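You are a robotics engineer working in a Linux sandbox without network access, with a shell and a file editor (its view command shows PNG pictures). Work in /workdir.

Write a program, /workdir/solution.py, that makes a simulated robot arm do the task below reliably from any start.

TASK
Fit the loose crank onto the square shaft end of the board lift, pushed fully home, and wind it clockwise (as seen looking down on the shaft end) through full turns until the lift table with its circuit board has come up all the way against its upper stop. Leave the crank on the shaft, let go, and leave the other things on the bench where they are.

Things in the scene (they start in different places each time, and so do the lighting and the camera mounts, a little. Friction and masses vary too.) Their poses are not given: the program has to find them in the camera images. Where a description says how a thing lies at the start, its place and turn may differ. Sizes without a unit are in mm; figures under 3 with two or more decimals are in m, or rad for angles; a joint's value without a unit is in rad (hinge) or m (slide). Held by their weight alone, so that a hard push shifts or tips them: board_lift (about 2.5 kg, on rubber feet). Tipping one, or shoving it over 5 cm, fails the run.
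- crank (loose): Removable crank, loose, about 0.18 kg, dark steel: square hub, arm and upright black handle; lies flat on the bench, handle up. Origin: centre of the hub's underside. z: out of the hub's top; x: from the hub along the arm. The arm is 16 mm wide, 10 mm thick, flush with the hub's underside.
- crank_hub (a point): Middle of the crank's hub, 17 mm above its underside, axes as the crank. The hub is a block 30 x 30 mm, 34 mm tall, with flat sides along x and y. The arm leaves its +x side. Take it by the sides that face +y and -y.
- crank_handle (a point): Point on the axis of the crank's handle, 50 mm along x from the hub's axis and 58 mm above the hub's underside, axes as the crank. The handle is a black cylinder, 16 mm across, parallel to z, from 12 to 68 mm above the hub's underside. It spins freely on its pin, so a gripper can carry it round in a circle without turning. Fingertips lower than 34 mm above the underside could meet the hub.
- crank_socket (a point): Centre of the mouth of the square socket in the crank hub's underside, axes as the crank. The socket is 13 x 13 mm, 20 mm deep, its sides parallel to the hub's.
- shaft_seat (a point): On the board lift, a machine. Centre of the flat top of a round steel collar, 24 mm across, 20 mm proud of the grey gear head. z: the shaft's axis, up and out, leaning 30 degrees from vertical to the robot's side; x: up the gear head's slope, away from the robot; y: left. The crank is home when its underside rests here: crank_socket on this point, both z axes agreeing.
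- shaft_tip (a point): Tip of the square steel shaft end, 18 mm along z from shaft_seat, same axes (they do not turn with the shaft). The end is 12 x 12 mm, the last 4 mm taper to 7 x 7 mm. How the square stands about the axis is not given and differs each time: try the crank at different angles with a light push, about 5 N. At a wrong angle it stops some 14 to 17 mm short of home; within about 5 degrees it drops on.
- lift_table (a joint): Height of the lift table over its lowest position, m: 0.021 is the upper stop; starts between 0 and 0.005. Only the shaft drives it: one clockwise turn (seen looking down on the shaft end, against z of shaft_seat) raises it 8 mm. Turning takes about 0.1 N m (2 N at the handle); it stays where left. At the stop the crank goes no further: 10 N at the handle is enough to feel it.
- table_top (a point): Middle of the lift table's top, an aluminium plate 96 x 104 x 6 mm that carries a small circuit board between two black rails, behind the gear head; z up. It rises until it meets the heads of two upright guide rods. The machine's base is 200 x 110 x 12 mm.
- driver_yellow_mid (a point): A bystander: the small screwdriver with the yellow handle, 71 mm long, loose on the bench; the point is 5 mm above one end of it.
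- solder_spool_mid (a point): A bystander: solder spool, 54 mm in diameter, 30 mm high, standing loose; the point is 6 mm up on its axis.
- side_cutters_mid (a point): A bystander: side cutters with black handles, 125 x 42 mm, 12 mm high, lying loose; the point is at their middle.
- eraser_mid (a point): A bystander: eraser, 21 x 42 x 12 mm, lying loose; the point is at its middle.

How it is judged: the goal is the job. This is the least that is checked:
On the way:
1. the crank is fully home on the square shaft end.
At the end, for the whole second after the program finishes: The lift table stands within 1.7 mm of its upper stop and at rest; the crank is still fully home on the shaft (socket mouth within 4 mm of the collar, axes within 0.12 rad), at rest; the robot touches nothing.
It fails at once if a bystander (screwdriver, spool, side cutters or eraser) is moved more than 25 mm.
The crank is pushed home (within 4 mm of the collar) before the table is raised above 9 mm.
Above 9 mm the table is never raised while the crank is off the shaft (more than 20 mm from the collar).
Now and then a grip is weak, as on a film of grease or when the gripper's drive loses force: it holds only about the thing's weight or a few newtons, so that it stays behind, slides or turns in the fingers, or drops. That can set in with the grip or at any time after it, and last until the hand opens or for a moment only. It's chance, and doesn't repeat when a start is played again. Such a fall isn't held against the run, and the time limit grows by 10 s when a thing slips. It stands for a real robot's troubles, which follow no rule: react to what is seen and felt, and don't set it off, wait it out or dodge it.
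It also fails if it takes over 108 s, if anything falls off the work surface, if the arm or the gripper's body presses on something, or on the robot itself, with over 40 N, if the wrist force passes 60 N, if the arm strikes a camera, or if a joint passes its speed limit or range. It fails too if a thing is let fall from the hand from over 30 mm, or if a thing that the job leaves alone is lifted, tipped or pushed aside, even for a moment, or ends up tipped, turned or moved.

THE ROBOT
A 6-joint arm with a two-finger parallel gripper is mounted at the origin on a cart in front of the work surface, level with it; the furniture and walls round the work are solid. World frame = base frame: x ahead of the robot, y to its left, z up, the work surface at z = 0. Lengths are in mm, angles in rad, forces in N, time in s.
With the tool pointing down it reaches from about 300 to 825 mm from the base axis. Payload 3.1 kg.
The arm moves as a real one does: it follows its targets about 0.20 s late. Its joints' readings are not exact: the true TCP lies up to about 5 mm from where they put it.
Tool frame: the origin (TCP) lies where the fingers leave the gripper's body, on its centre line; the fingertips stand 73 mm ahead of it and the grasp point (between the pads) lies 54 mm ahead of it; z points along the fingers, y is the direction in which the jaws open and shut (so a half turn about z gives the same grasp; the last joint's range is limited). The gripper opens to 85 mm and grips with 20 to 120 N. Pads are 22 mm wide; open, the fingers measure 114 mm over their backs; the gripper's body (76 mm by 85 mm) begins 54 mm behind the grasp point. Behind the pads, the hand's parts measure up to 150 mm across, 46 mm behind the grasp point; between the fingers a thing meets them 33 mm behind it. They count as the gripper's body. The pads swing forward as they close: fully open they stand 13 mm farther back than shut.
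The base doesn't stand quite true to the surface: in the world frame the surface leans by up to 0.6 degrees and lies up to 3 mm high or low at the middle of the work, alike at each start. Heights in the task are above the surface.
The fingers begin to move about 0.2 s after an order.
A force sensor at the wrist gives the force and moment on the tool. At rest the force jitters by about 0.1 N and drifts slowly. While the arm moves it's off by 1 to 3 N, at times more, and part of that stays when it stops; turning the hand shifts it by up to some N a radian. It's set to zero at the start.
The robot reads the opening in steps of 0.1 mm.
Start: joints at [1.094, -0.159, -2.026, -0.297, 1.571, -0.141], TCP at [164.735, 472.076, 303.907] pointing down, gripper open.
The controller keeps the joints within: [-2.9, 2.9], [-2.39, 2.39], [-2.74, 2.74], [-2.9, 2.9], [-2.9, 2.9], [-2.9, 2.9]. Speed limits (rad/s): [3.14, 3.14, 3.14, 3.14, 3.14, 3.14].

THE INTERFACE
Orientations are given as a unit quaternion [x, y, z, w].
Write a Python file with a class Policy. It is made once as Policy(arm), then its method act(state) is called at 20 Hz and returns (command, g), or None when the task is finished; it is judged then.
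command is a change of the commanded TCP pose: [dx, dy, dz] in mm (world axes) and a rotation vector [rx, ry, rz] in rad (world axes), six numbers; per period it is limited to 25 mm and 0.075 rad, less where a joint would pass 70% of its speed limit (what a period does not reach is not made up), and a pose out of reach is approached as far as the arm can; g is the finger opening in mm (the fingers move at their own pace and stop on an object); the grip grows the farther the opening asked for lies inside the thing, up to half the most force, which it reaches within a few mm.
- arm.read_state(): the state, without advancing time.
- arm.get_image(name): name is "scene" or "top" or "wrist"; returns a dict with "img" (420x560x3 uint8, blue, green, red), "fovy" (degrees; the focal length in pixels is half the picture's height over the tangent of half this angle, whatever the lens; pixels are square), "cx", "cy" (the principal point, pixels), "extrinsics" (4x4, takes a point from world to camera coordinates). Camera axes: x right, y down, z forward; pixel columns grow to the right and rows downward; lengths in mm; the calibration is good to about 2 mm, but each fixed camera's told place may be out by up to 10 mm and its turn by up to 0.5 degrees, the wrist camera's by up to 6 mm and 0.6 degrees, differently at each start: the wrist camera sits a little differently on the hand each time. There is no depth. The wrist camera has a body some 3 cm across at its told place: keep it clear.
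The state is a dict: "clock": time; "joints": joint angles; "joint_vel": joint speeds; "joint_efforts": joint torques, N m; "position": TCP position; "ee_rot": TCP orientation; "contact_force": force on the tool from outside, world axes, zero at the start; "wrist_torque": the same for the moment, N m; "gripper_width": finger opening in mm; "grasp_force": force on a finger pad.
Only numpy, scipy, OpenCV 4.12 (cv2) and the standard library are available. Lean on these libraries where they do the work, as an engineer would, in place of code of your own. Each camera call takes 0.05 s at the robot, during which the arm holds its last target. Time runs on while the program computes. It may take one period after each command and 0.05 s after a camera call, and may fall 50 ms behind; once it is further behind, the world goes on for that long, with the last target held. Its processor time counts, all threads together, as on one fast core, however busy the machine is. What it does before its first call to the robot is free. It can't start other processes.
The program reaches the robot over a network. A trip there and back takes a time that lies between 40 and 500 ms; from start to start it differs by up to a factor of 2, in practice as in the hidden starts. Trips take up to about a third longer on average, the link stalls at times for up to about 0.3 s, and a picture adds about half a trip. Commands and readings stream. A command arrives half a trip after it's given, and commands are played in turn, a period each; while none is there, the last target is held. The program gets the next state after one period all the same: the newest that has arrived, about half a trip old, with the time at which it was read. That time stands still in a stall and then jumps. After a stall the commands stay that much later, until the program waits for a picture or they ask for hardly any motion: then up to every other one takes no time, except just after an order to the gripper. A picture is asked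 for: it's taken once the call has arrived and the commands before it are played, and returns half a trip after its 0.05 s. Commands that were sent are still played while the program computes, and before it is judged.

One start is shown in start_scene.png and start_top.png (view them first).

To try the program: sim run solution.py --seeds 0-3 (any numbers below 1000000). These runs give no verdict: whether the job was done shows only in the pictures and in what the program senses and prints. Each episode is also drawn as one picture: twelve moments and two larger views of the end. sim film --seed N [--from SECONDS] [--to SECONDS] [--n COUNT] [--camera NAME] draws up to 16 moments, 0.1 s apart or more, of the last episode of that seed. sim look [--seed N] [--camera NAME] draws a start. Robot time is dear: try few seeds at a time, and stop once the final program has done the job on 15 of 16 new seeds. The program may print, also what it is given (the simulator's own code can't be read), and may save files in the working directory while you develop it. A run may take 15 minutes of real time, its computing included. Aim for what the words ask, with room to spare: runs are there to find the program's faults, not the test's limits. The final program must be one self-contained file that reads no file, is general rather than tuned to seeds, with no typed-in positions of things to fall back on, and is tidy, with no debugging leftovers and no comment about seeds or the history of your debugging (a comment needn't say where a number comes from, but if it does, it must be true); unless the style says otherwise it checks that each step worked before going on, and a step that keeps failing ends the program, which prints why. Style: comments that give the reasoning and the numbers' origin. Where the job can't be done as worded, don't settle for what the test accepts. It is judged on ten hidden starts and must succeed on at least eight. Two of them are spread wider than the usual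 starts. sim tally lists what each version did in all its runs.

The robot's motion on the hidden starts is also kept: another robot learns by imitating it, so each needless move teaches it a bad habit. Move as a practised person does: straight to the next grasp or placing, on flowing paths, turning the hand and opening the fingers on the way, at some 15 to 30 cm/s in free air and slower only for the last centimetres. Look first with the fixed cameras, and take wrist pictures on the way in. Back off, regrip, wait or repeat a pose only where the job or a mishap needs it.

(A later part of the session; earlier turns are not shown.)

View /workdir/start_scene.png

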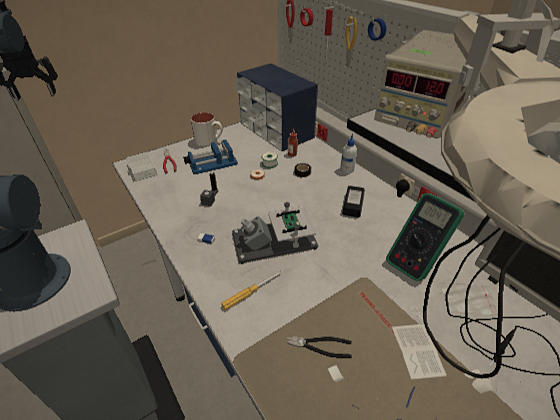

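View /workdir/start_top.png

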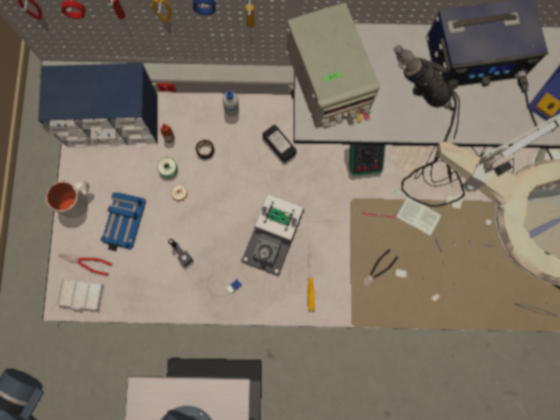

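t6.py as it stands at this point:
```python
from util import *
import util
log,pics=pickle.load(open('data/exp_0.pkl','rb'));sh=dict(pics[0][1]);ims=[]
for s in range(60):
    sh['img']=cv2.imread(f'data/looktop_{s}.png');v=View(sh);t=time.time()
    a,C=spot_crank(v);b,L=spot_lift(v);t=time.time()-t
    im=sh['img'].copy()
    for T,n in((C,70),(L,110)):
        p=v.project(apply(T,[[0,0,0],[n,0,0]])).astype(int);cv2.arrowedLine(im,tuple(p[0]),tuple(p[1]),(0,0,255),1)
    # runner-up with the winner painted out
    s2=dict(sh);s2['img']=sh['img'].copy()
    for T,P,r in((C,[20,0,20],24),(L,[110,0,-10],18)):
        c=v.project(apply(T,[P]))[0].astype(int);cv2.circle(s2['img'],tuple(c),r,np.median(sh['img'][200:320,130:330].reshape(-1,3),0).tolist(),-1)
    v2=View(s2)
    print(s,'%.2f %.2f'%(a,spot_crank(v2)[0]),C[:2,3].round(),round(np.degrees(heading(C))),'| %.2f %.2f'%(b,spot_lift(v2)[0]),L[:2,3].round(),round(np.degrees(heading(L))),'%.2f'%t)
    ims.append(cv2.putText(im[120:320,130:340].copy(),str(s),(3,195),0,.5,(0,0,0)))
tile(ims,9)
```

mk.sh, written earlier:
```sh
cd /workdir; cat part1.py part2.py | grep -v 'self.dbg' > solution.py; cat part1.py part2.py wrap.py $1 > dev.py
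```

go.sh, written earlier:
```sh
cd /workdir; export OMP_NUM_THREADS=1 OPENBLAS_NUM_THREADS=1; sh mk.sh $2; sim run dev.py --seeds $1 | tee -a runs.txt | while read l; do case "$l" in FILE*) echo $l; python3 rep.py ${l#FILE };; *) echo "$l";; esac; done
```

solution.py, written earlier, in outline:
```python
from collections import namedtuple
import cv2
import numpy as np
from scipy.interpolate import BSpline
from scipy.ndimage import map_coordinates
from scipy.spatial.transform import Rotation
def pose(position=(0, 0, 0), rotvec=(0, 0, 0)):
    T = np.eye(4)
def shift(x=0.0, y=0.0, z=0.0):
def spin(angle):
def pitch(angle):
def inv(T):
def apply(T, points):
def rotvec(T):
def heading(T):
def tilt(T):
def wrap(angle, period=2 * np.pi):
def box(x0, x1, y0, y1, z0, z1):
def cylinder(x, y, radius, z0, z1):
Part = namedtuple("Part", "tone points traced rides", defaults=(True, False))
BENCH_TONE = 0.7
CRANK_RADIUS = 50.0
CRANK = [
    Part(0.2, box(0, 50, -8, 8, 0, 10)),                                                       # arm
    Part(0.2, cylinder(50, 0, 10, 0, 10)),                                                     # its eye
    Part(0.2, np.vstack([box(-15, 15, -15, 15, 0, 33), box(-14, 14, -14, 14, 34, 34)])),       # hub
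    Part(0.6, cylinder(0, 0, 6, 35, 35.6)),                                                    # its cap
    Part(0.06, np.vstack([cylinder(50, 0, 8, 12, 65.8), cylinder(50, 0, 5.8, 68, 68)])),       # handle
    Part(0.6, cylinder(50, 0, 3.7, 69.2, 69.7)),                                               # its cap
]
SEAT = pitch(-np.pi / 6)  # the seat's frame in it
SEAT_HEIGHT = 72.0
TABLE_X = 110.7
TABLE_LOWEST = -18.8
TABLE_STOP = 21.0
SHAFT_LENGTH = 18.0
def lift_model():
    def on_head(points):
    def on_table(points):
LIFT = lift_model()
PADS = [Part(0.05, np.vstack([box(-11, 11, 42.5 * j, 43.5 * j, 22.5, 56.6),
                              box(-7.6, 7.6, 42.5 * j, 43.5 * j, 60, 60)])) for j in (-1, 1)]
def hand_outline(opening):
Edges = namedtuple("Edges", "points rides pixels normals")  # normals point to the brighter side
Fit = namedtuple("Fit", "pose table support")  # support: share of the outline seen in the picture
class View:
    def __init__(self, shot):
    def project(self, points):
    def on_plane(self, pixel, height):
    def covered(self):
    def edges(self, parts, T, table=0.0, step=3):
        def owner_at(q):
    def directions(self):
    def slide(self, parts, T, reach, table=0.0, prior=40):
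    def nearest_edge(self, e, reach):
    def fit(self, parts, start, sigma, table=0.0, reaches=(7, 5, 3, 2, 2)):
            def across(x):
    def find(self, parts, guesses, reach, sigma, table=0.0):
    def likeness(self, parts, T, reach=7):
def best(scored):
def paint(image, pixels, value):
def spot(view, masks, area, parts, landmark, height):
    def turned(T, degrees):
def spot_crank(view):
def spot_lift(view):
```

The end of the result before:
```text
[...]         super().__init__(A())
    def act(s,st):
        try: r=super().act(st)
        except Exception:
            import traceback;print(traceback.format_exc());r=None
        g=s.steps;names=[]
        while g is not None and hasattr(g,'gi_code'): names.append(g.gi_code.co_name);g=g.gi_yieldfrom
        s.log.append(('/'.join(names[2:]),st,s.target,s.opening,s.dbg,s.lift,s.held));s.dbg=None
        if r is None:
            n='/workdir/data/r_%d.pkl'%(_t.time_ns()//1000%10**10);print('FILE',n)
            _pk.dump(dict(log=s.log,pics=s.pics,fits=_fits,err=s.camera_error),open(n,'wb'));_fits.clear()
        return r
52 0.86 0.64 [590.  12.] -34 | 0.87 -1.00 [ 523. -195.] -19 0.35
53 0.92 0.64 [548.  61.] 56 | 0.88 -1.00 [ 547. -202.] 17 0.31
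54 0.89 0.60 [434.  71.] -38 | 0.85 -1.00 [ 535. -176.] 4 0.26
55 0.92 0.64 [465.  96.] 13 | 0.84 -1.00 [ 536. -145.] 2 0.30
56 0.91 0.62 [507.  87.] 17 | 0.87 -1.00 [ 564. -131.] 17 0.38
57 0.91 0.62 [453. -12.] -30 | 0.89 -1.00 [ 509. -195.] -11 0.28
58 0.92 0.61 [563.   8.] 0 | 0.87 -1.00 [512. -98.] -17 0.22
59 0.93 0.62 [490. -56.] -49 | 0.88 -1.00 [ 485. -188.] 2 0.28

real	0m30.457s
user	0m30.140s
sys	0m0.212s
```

```bash
cd /workdir && export OMP_NUM_THREADS=1 OPENBLAS_NUM_THREADS=1; python3 t6.py | awk '{print $2,$3}' | sort -n | (head -2; echo) ; t(){ (echo "SC=$2"; cat inj.py) > inj_.py; sh go.sh $1 inj_.py; }; t 14 "('feel_down',25,32,31)"; sh go.sh 11
```

```text
0.84 0.62
0.86 0.64

seed 14: ran (28.48 s, 0.64 s of it while the program computed)
peaks (forces smoothed over 0.04 s; joint_speed as a share of its limit): {'wrist_N': 20.15, 'joint_speed': 0.33}
printed:
Done: stop reached, table seen at 21.0 mm, crank 0.0 mm off the collar
FILE /workdir/data/r_5952398023.pkl
move@0.0 move@3.3 hold_until@4.2 move@4.7 steady_look@7.3 feel_down@7.4 hold_until@13.6 move@14.3 hold_until@15.4 wind@16.0 hold_until@25.4 move@25.8 steady_look@26.5 @26.8
cam [ 1.13 -1.04  2.12] q range [-0.71 -0.27 -2.6  -1.52  1.57 -1.68] [ 1.09  0.42 -2.03 -0.29  2.01 -0.14]
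supports p1:0.96 c1:0.93 c2:0.92 l2:0.81(3.4) c3:0.90 l3:0.82(3.2) c4:0.37 l5:0.94(21.0) c5:0.92
insert maxF [ 5.45  9.73 18.21] end [-3.51  7.3  14.26] min grasp 58.399590253829956
wind: reached-expected -0.06  tang -0.6..4.5 rad -7.0..7.5 ax -6.5..11.1 give [-0.4   0.3   0.08]
seed 14 drawn, picture: /workdir/pics/film_34_14.png
1 run
seed 11: ran (29.25 s, 0.48 s of it while the program computed)
peaks (forces smoothed over 0.04 s; joint_speed as a share of its limit): {'wrist_N': 20.37, 'joint_speed': 0.4}
printed:
Done: stop reached, table seen at 20.9 mm, crank 0.7 mm off the collar
FILE /workdir/data/r_5991892533.pkl
move@0.0 move@3.3 hold_until@4.3 move@4.9 steady_look@7.5 feel_down@7.7 hold_until@11.7 move@12.4 hold_until@13.5 wind@14.2 hold_until@26.0 move@26.4 steady_look@27.2 @27.5
cam [ 3.34 -1.16 -0.03] q range [-0.67 -0.53 -2.64 -1.86  1.57 -0.52] [ 1.09  0.51 -2.03 -0.29  1.82  0.06]
supports p1:0.97 c1:0.93 c2:0.94 l2:0.81(0.2) c3:0.86 l3:0.99(0.4) c4:0.88 l5:0.94(20.9) c5:0.85
insert maxF [0.6  0.85 0.51] end [-2.57  1.92  6.21] min grasp 58.410905599594116
wind: reached-expected 0.25  tang -0.6..4.3 rad -7.9..9.2 ax -5.3..17.7 give [1.   0.34 0.5 ]
seed 11 drawn, picture: /workdir/pics/film_35_11.png
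1 run
```

```bash
cd /workdir && export OMP_NUM_THREADS=1 OPENBLAS_NUM_THREADS=1; python3 - <<'E'
import pickle,numpy as np
from solution import *
np.set_printoptions(precision=2,suppress=True)
d=pickle.load(open('data/r_5952398023.pkl','rb'))
last=None
for l in d['log']:
    if l[6] is not None and (last is None or not np.allclose(last,l[6])):
        s=HUB_GRIP@l[6];print(l[1]['clock'],s[:3,3],rotvec(s));last=l[6]
E
python3 rep.py 5952398023 pics >/dev/null
```

View /workdir/m.png

```text
4.725 [0. 0. 0.] [0. 0. 0.]
6.325 [-0.82 -0.19  0.05] [ 0.   -0.   -0.01]
7.4333 [-0.93  0.05 -0.14] [ 0.01 -0.   -0.02]
13.5917 [ -1.51   0.23 -14.1 ] [0.01 0.01 0.  ]
```

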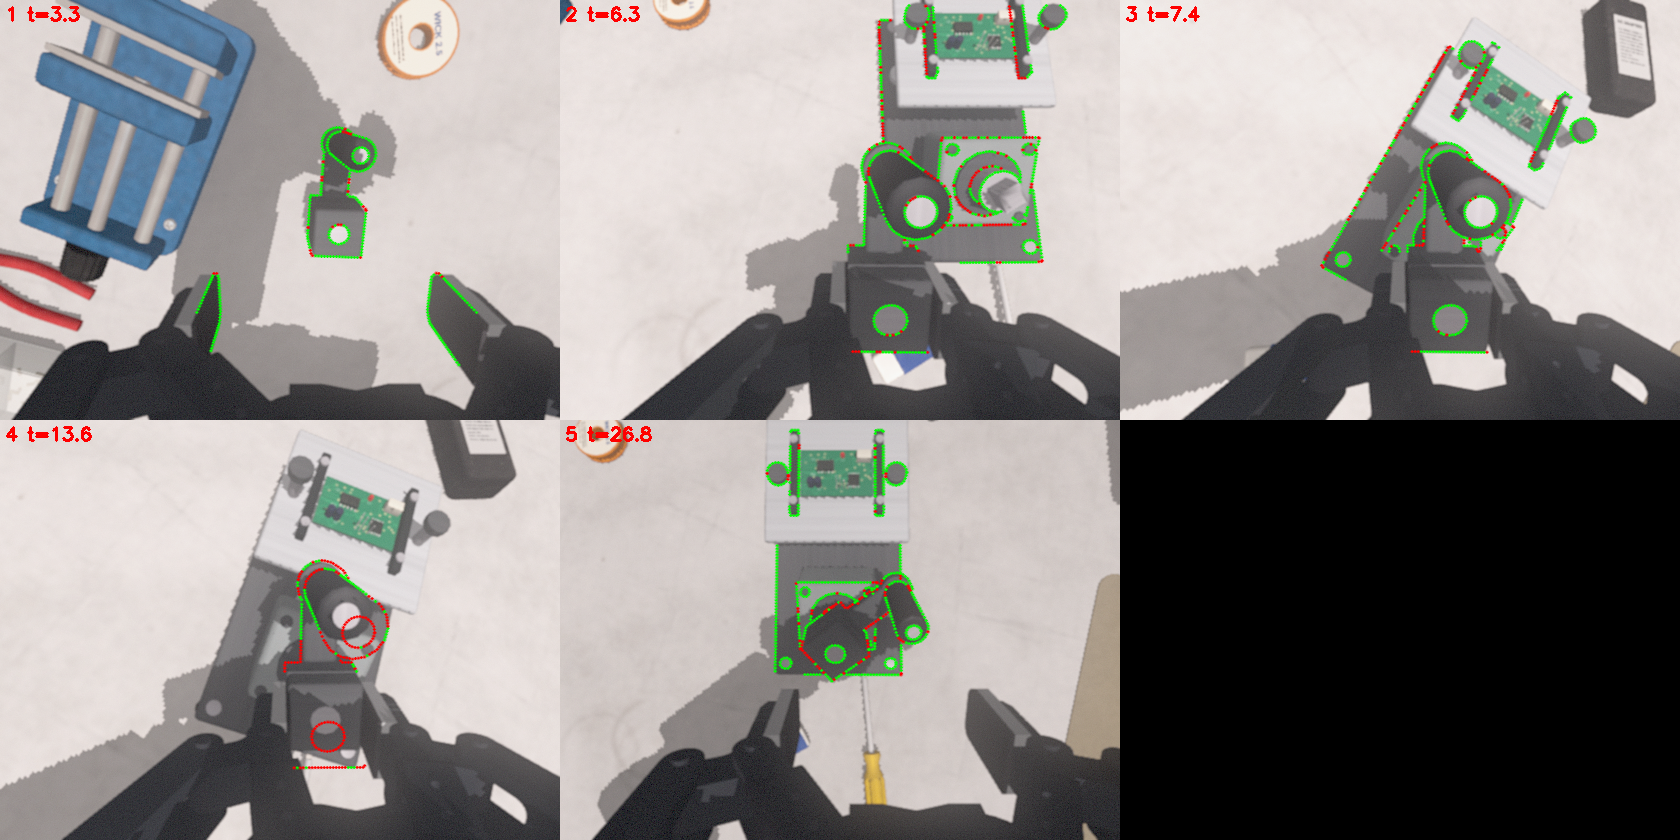

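```bash
cd /workdir && cat > force.py <<'E'

_Q=Policy
class Policy(_Q):
    a=b=c=0
    def check_hold(s):
        s.a+=1
        if s.a==2: raise Mishap("forced")
        super().check_hold()
    def see_crank_on_bench(s,v):
        s.b+=1
        return None if s.b==2 else super().see_crank_on_bench(v)
    def see_crank_on_shaft(s,v):
        g=super().see_crank_on_shaft(v);s.c+=1
        return 3.0 if s.c==1 else g
E
sh go.sh 15 force.py
```

```text
seed 15: ran (45.93 s, 0.57 s of it while the program computed)
peaks (forces smoothed over 0.04 s; joint_speed as a share of its limit): {'wrist_N': 11.33, 'joint_speed': 0.4}
printed:
Fitting the crank: forced
Done: stop reached, table seen at 20.6 mm, crank 0.0 mm off the collar
FILE /workdir/data/r_6078112904.pkl
move@0.0 move@2.9 hold_until@3.9 move@4.4 steady_look@7.2 move@7.4 hold_until@9.6 hold_until@9.9 move@10.3 move@11.0 move@11.3 move@14.3 move@17.2 hold_until@18.2 move@18.7 steady_look@21.4 feel_down@21.6 hold_until@25.1 move@25.6 hold_until@26.7 wind@27.3 hold_until@37.0 move@37.4 steady_look@38.2 move@38.5 hold_until@40.6 feel_down@41.2 hold_until@41.5 move@42.0 hold_until@42.6 move@43.0 steady_look@43.9 @44.2
cam [-2.47  5.75  4.85] q range [-0.63 -0.54 -2.58 -1.84  1.56 -0.92] [ 1.09  0.57 -2.03 -0.24  1.7   0.54]
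supports p1:0.92 c1:0.91 c2:0.91 l2:0.78(1.9) c3:0.86 c6:0.90 c7:0.92 l7:0.74(1.7) c8:0.86 l8:0.94(2.5) c9:0.86 l10:0.92(21.0) c10:0.91 l11:0.93(20.6) c11:0.90
insert maxF [2.12 2.9  4.76] end [2.41 2.21 8.71] min grasp 58.397117257118225
wind: reached-expected -0.10  tang 0.0..3.3 rad -5.8..6.7 ax -6.1..7.0 give [-0.32 -0.38 -0.77]
seed 15 drawn, picture: /workdir/pics/film_36_15.png
1 run
```

```bash
cd /workdir && sh mk.sh && grep -n -i "dbg\|seed\|debug" solution.py; python3 - <<'E'
import re,ast
s=open('solution.py').read()
t=ast.parse(s)
names=set()
for n in ast.walk(t):
    if isinstance(n,(ast.FunctionDef,ast.ClassDef)): names.add(n.name)
    if isinstance(n,ast.Name) and isinstance(n.ctx,ast.Store): names.add(n.id)
    if isinstance(n,ast.Attribute) and isinstance(n.ctx,ast.Store): names.add(n.attr)
print([n for n in names if len(re.findall(r'\b'+n+r'\b',s))<2], max(map(len,s.splitlines())), len(s.splitlines()))
E
sim run solution.py --seeds 100-105
```

```text
['act', 'Policy'] 116 885
seed 100: ran (27.17 s, 0.33 s of it while the program computed)
  peaks (forces smoothed over 0.04 s; joint_speed as a share of its limit): {'wrist_N': 15.08, 'joint_speed': 0.43}
  printed:
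    Done: stop reached, table seen at 21.1 mm, crank 0.0 mm off the collar
seed 101: ran (25.9 s, 0.37 s of it while the program computed)
  peaks (forces smoothed over 0.04 s; joint_speed as a share of its limit): {'wrist_N': 15.23, 'joint_speed': 0.46}
  printed:
    Done: stop reached, table seen at 21.1 mm, crank 0.3 mm off the collar
seed 102: ran (26.78 s, 0.39 s of it while the program computed)
  peaks (forces smoothed over 0.04 s; joint_speed as a share of its limit): {'wrist_N': 11.38, 'joint_speed': 0.4}
  printed:
    Done: stop reached, table seen at 21.2 mm, crank 0.0 mm off the collar
seed 103: ran (26.46 s, 0.31 s of it while the program computed)
  peaks (forces smoothed over 0.04 s; joint_speed as a share of its limit): {'wrist_N': 14.3, 'joint_speed': 0.29}
  printed:
    Done: stop reached, table seen at 21.0 mm, crank 0.0 mm off the collar
seed 104: ran (27.09 s, 0.38 s of it while the program computed)
  peaks (forces smoothed over 0.04 s; joint_speed as a share of its limit): {'wrist_N': 13.96, 'joint_speed': 0.4}
  printed:
    Done: stop reached, table seen at 21.2 mm, crank 0.5 mm off the collar
seed 105: ran (27.62 s, 0.32 s of it while the program computed)
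  peaks (forces smoothed over 0.04 s; joint_speed as a share of its limit): {'wrist_N': 13.16, 'joint_speed': 0.42}
  printed:
    Done: stop reached, table seen at 21.0 mm, crank 0.0 mm off the collar
seed 100 drawn, picture: /workdir/pics/film_42_100.png
seed 101 drawn, picture: /workdir/pics/film_42_101.png
seed 102 drawn, picture: /workdir/pics/film_42_102.png
seed 103 drawn, picture: /workdir/pics/film_42_103.png
seed 104 drawn, picture: /workdir/pics/film_42_104.png
seed 105 drawn, picture: /workdir/pics/film_42_105.png
6 run
```

View /workdir/pics/film_42_104.png

```bash
cd /workdir && sim run solution.py --seeds 106-110
```

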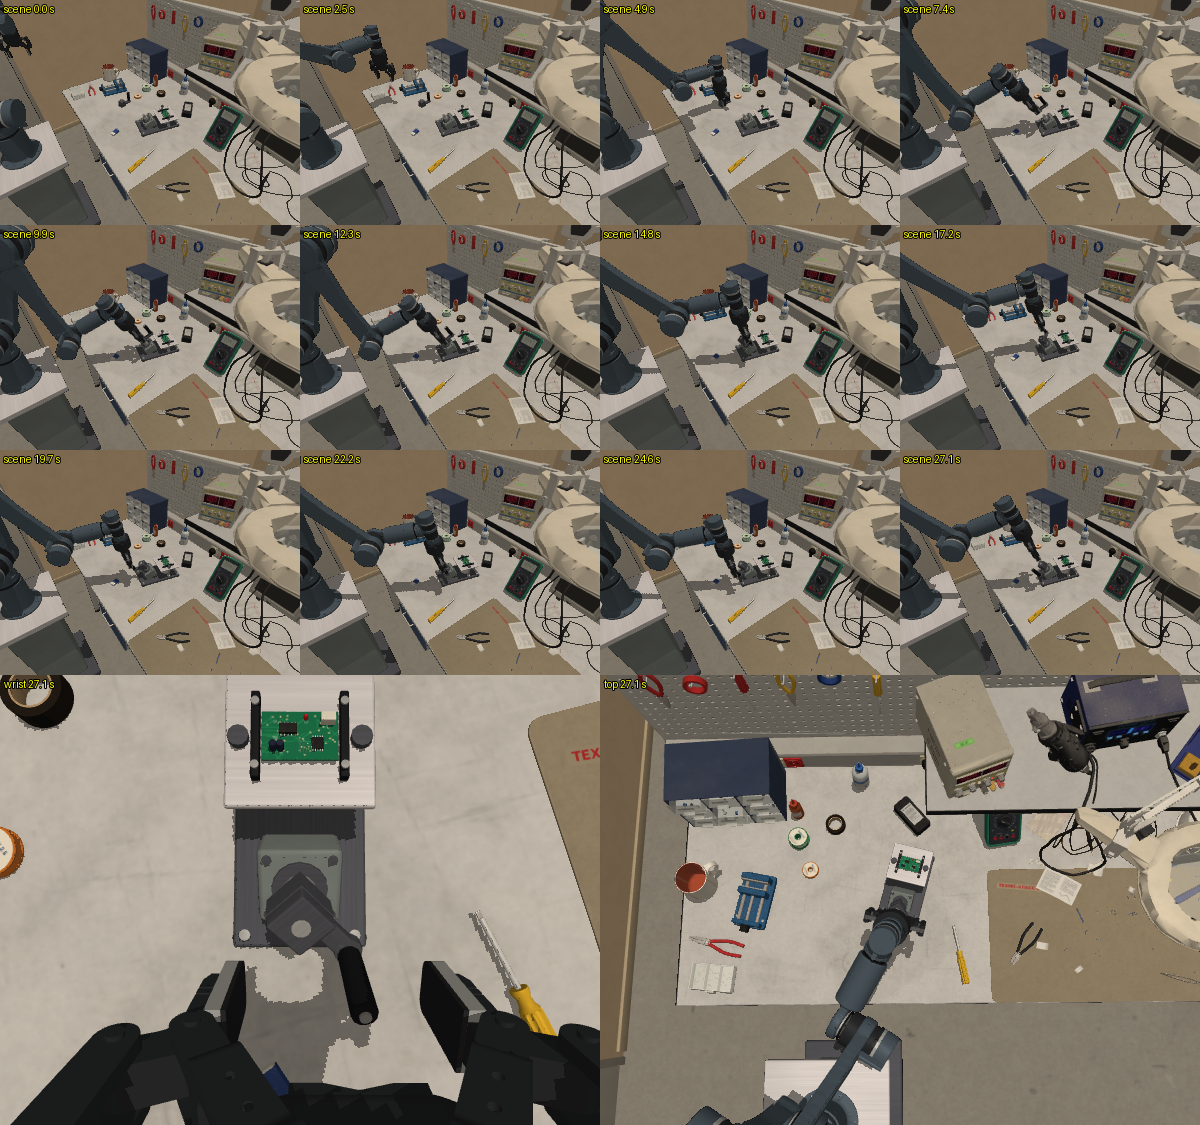

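```text
seed 106: ran (27.12 s, 0.42 s of it while the program computed)
  peaks (forces smoothed over 0.04 s; joint_speed as a share of its limit): {'wrist_N': 16.57, 'joint_speed': 0.4}
  printed:
    Done: stop reached, table seen at 20.8 mm, crank 0.0 mm off the collar
seed 107: ran (27.33 s, 0.36 s of it while the program computed)
  peaks (forces smoothed over 0.04 s; joint_speed as a share of its limit): {'wrist_N': 16.43, 'joint_speed': 0.4}
  printed:
    Done: stop reached, table seen at 21.3 mm, crank 1.0 mm off the collar
seed 108: ran (27.96 s, 0.39 s of it while the program computed)
  peaks (forces smoothed over 0.04 s; joint_speed as a share of its limit): {'wrist_N': 12.88, 'joint_speed': 0.39}
  printed:
    Done: stop reached, table seen at 21.1 mm, crank 0.5 mm off the collar
seed 109: ran (29.59 s, 0.38 s of it while the program computed)
  peaks (forces smoothed over 0.04 s; joint_speed as a share of its limit): {'wrist_N': 19.2, 'joint_speed': 0.43}
  printed:
    Done: stop reached, table seen at 20.7 mm, crank 0.5 mm off the collar
seed 110: ran (28.59 s, 0.42 s of it while the program computed)
  peaks (forces smoothed over 0.04 s; joint_speed as a share of its limit): {'wrist_N': 12.77, 'joint_speed': 0.39}
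  printed:
    Done: stop reached, table seen at 21.3 mm, crank 0.5 mm off the collar
seed 106 drawn, picture: /workdir/pics/film_47_106.png
seed 107 drawn, picture: /workdir/pics/film_47_107.png
seed 108 drawn, picture: /workdir/pics/film_47_108.png
seed 109 drawn, picture: /workdir/pics/film_47_109.png
seed 110 drawn, picture: /workdir/pics/film_47_110.png
5 run
```

```bash
cd /workdir && sim run solution.py --seeds 111-115; sim tally | tail -6; python3 - <<'E'
import cv2,glob,numpy as np
ims=[]
for s in range(100,116):
    f=sorted(glob.glob(f'pics/film_*_{s}.png'))[-1]
    ims.append(cv2.resize(cv2.imread(f)[675:,100:500],(400,450)))
cv2.imwrite('m.png',np.vstack([np.hstack(ims[i:i+4]) for i in range(0,16,4)]))
E
```

View /workdir/m.png

```text
seed 111: ran (29.55 s, 0.43 s of it while the program computed)
  peaks (forces smoothed over 0.04 s; joint_speed as a share of its limit): {'wrist_N': 15.58, 'joint_speed': 0.45}
  printed:
    Done: stop reached, table seen at 20.9 mm, crank 0.4 mm off the collar
seed 112: ran (30.27 s, 0.4 s of it while the program computed)
  peaks (forces smoothed over 0.04 s; joint_speed as a share of its limit): {'wrist_N': 15.83, 'joint_speed': 0.52}
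  printed:
    Done: stop reached, table seen at 20.7 mm, crank 0.4 mm off the collar
seed 113: ran (28.4 s, 0.3 s of it while the program computed)
  peaks (forces smoothed over 0.04 s; joint_speed as a share of its limit): {'wrist_N': 14.54, 'joint_speed': 0.38}
  printed:
    Done: stop reached, table seen at 21.0 mm, crank 0.9 mm off the collar
seed 114: ran (29.79 s, 0.37 s of it while the program computed)
  peaks (forces smoothed over 0.04 s; joint_speed as a share of its limit): {'wrist_N': 21.57, 'joint_speed': 0.31}
  printed:
    Done: stop reached, table seen at 20.9 mm, crank 0.3 mm off the collar
seed 115: ran (26.58 s, 0.38 s of it while the program computed)
  peaks (forces smoothed over 0.04 s; joint_speed as a share of its limit): {'wrist_N': 13.08, 'joint_speed': 0.46}
  printed:
    Done: stop reached, table seen at 21.0 mm, crank 0.0 mm off the collar
seed 111 drawn, picture: /workdir/pics/film_52_111.png
seed 112 drawn, picture: /workdir/pics/film_52_112.png
seed 113 drawn, picture: /workdir/pics/film_52_113.png
seed 114 drawn, picture: /workdir/pics/film_52_114.png
seed 115 drawn, picture: /workdir/pics/film_52_115.png
5 run
version 15, dev.py: 1 runs, on seeds 13; peak wrist force 17 N, highest fall 31 mm, largest shift of a thing to be left alone 0 mm
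version 16, dev.py: 1 runs, on seeds 14; peak wrist force 20 N, highest fall 0 mm, largest shift of a thing to be left alone 0 mm
version 17, dev.py: 1 runs, on seeds 14; peak wrist force 20 N, highest fall 0 mm, largest shift of a thing to be left alone 0 mm
version 18, dev.py: 1 runs, on seeds 11; peak wrist force 20 N, highest fall 0 mm, largest shift of a thing to be left alone 0 mm
version 19, dev.py: 1 runs, on seeds 15; peak wrist force 11 N, highest fall 0 mm, largest shift of a thing to be left alone 0 mm
version 20, solution.py as it stands: 16 runs, on seeds 100-115; peak wrist force 22 N, highest fall 0 mm, largest shift of a thing to be left alone 0 mm
```

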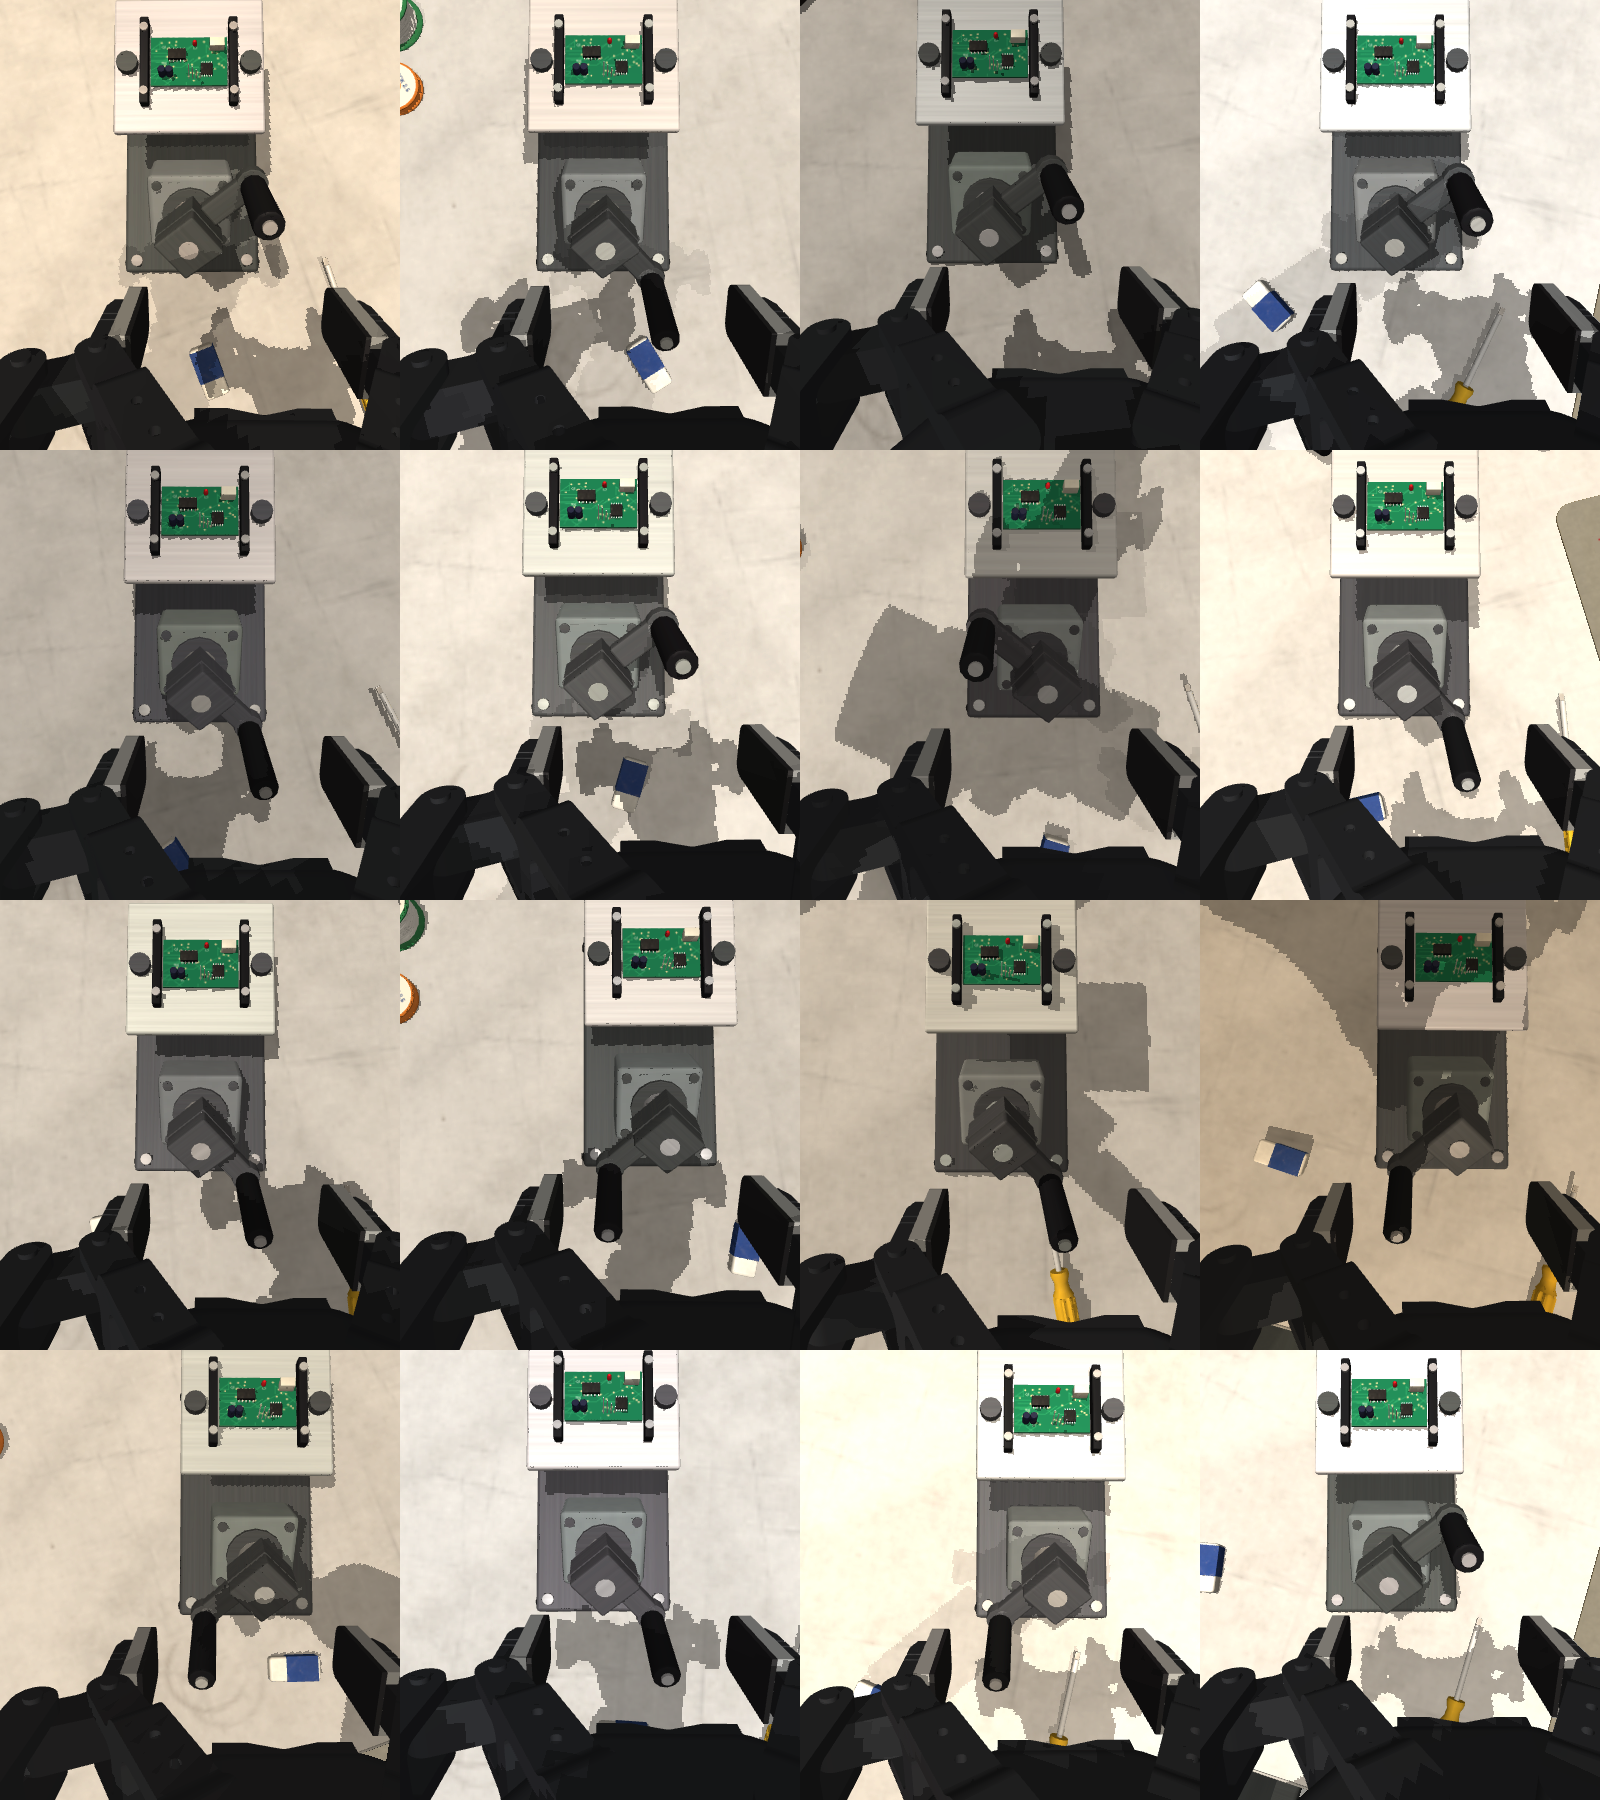

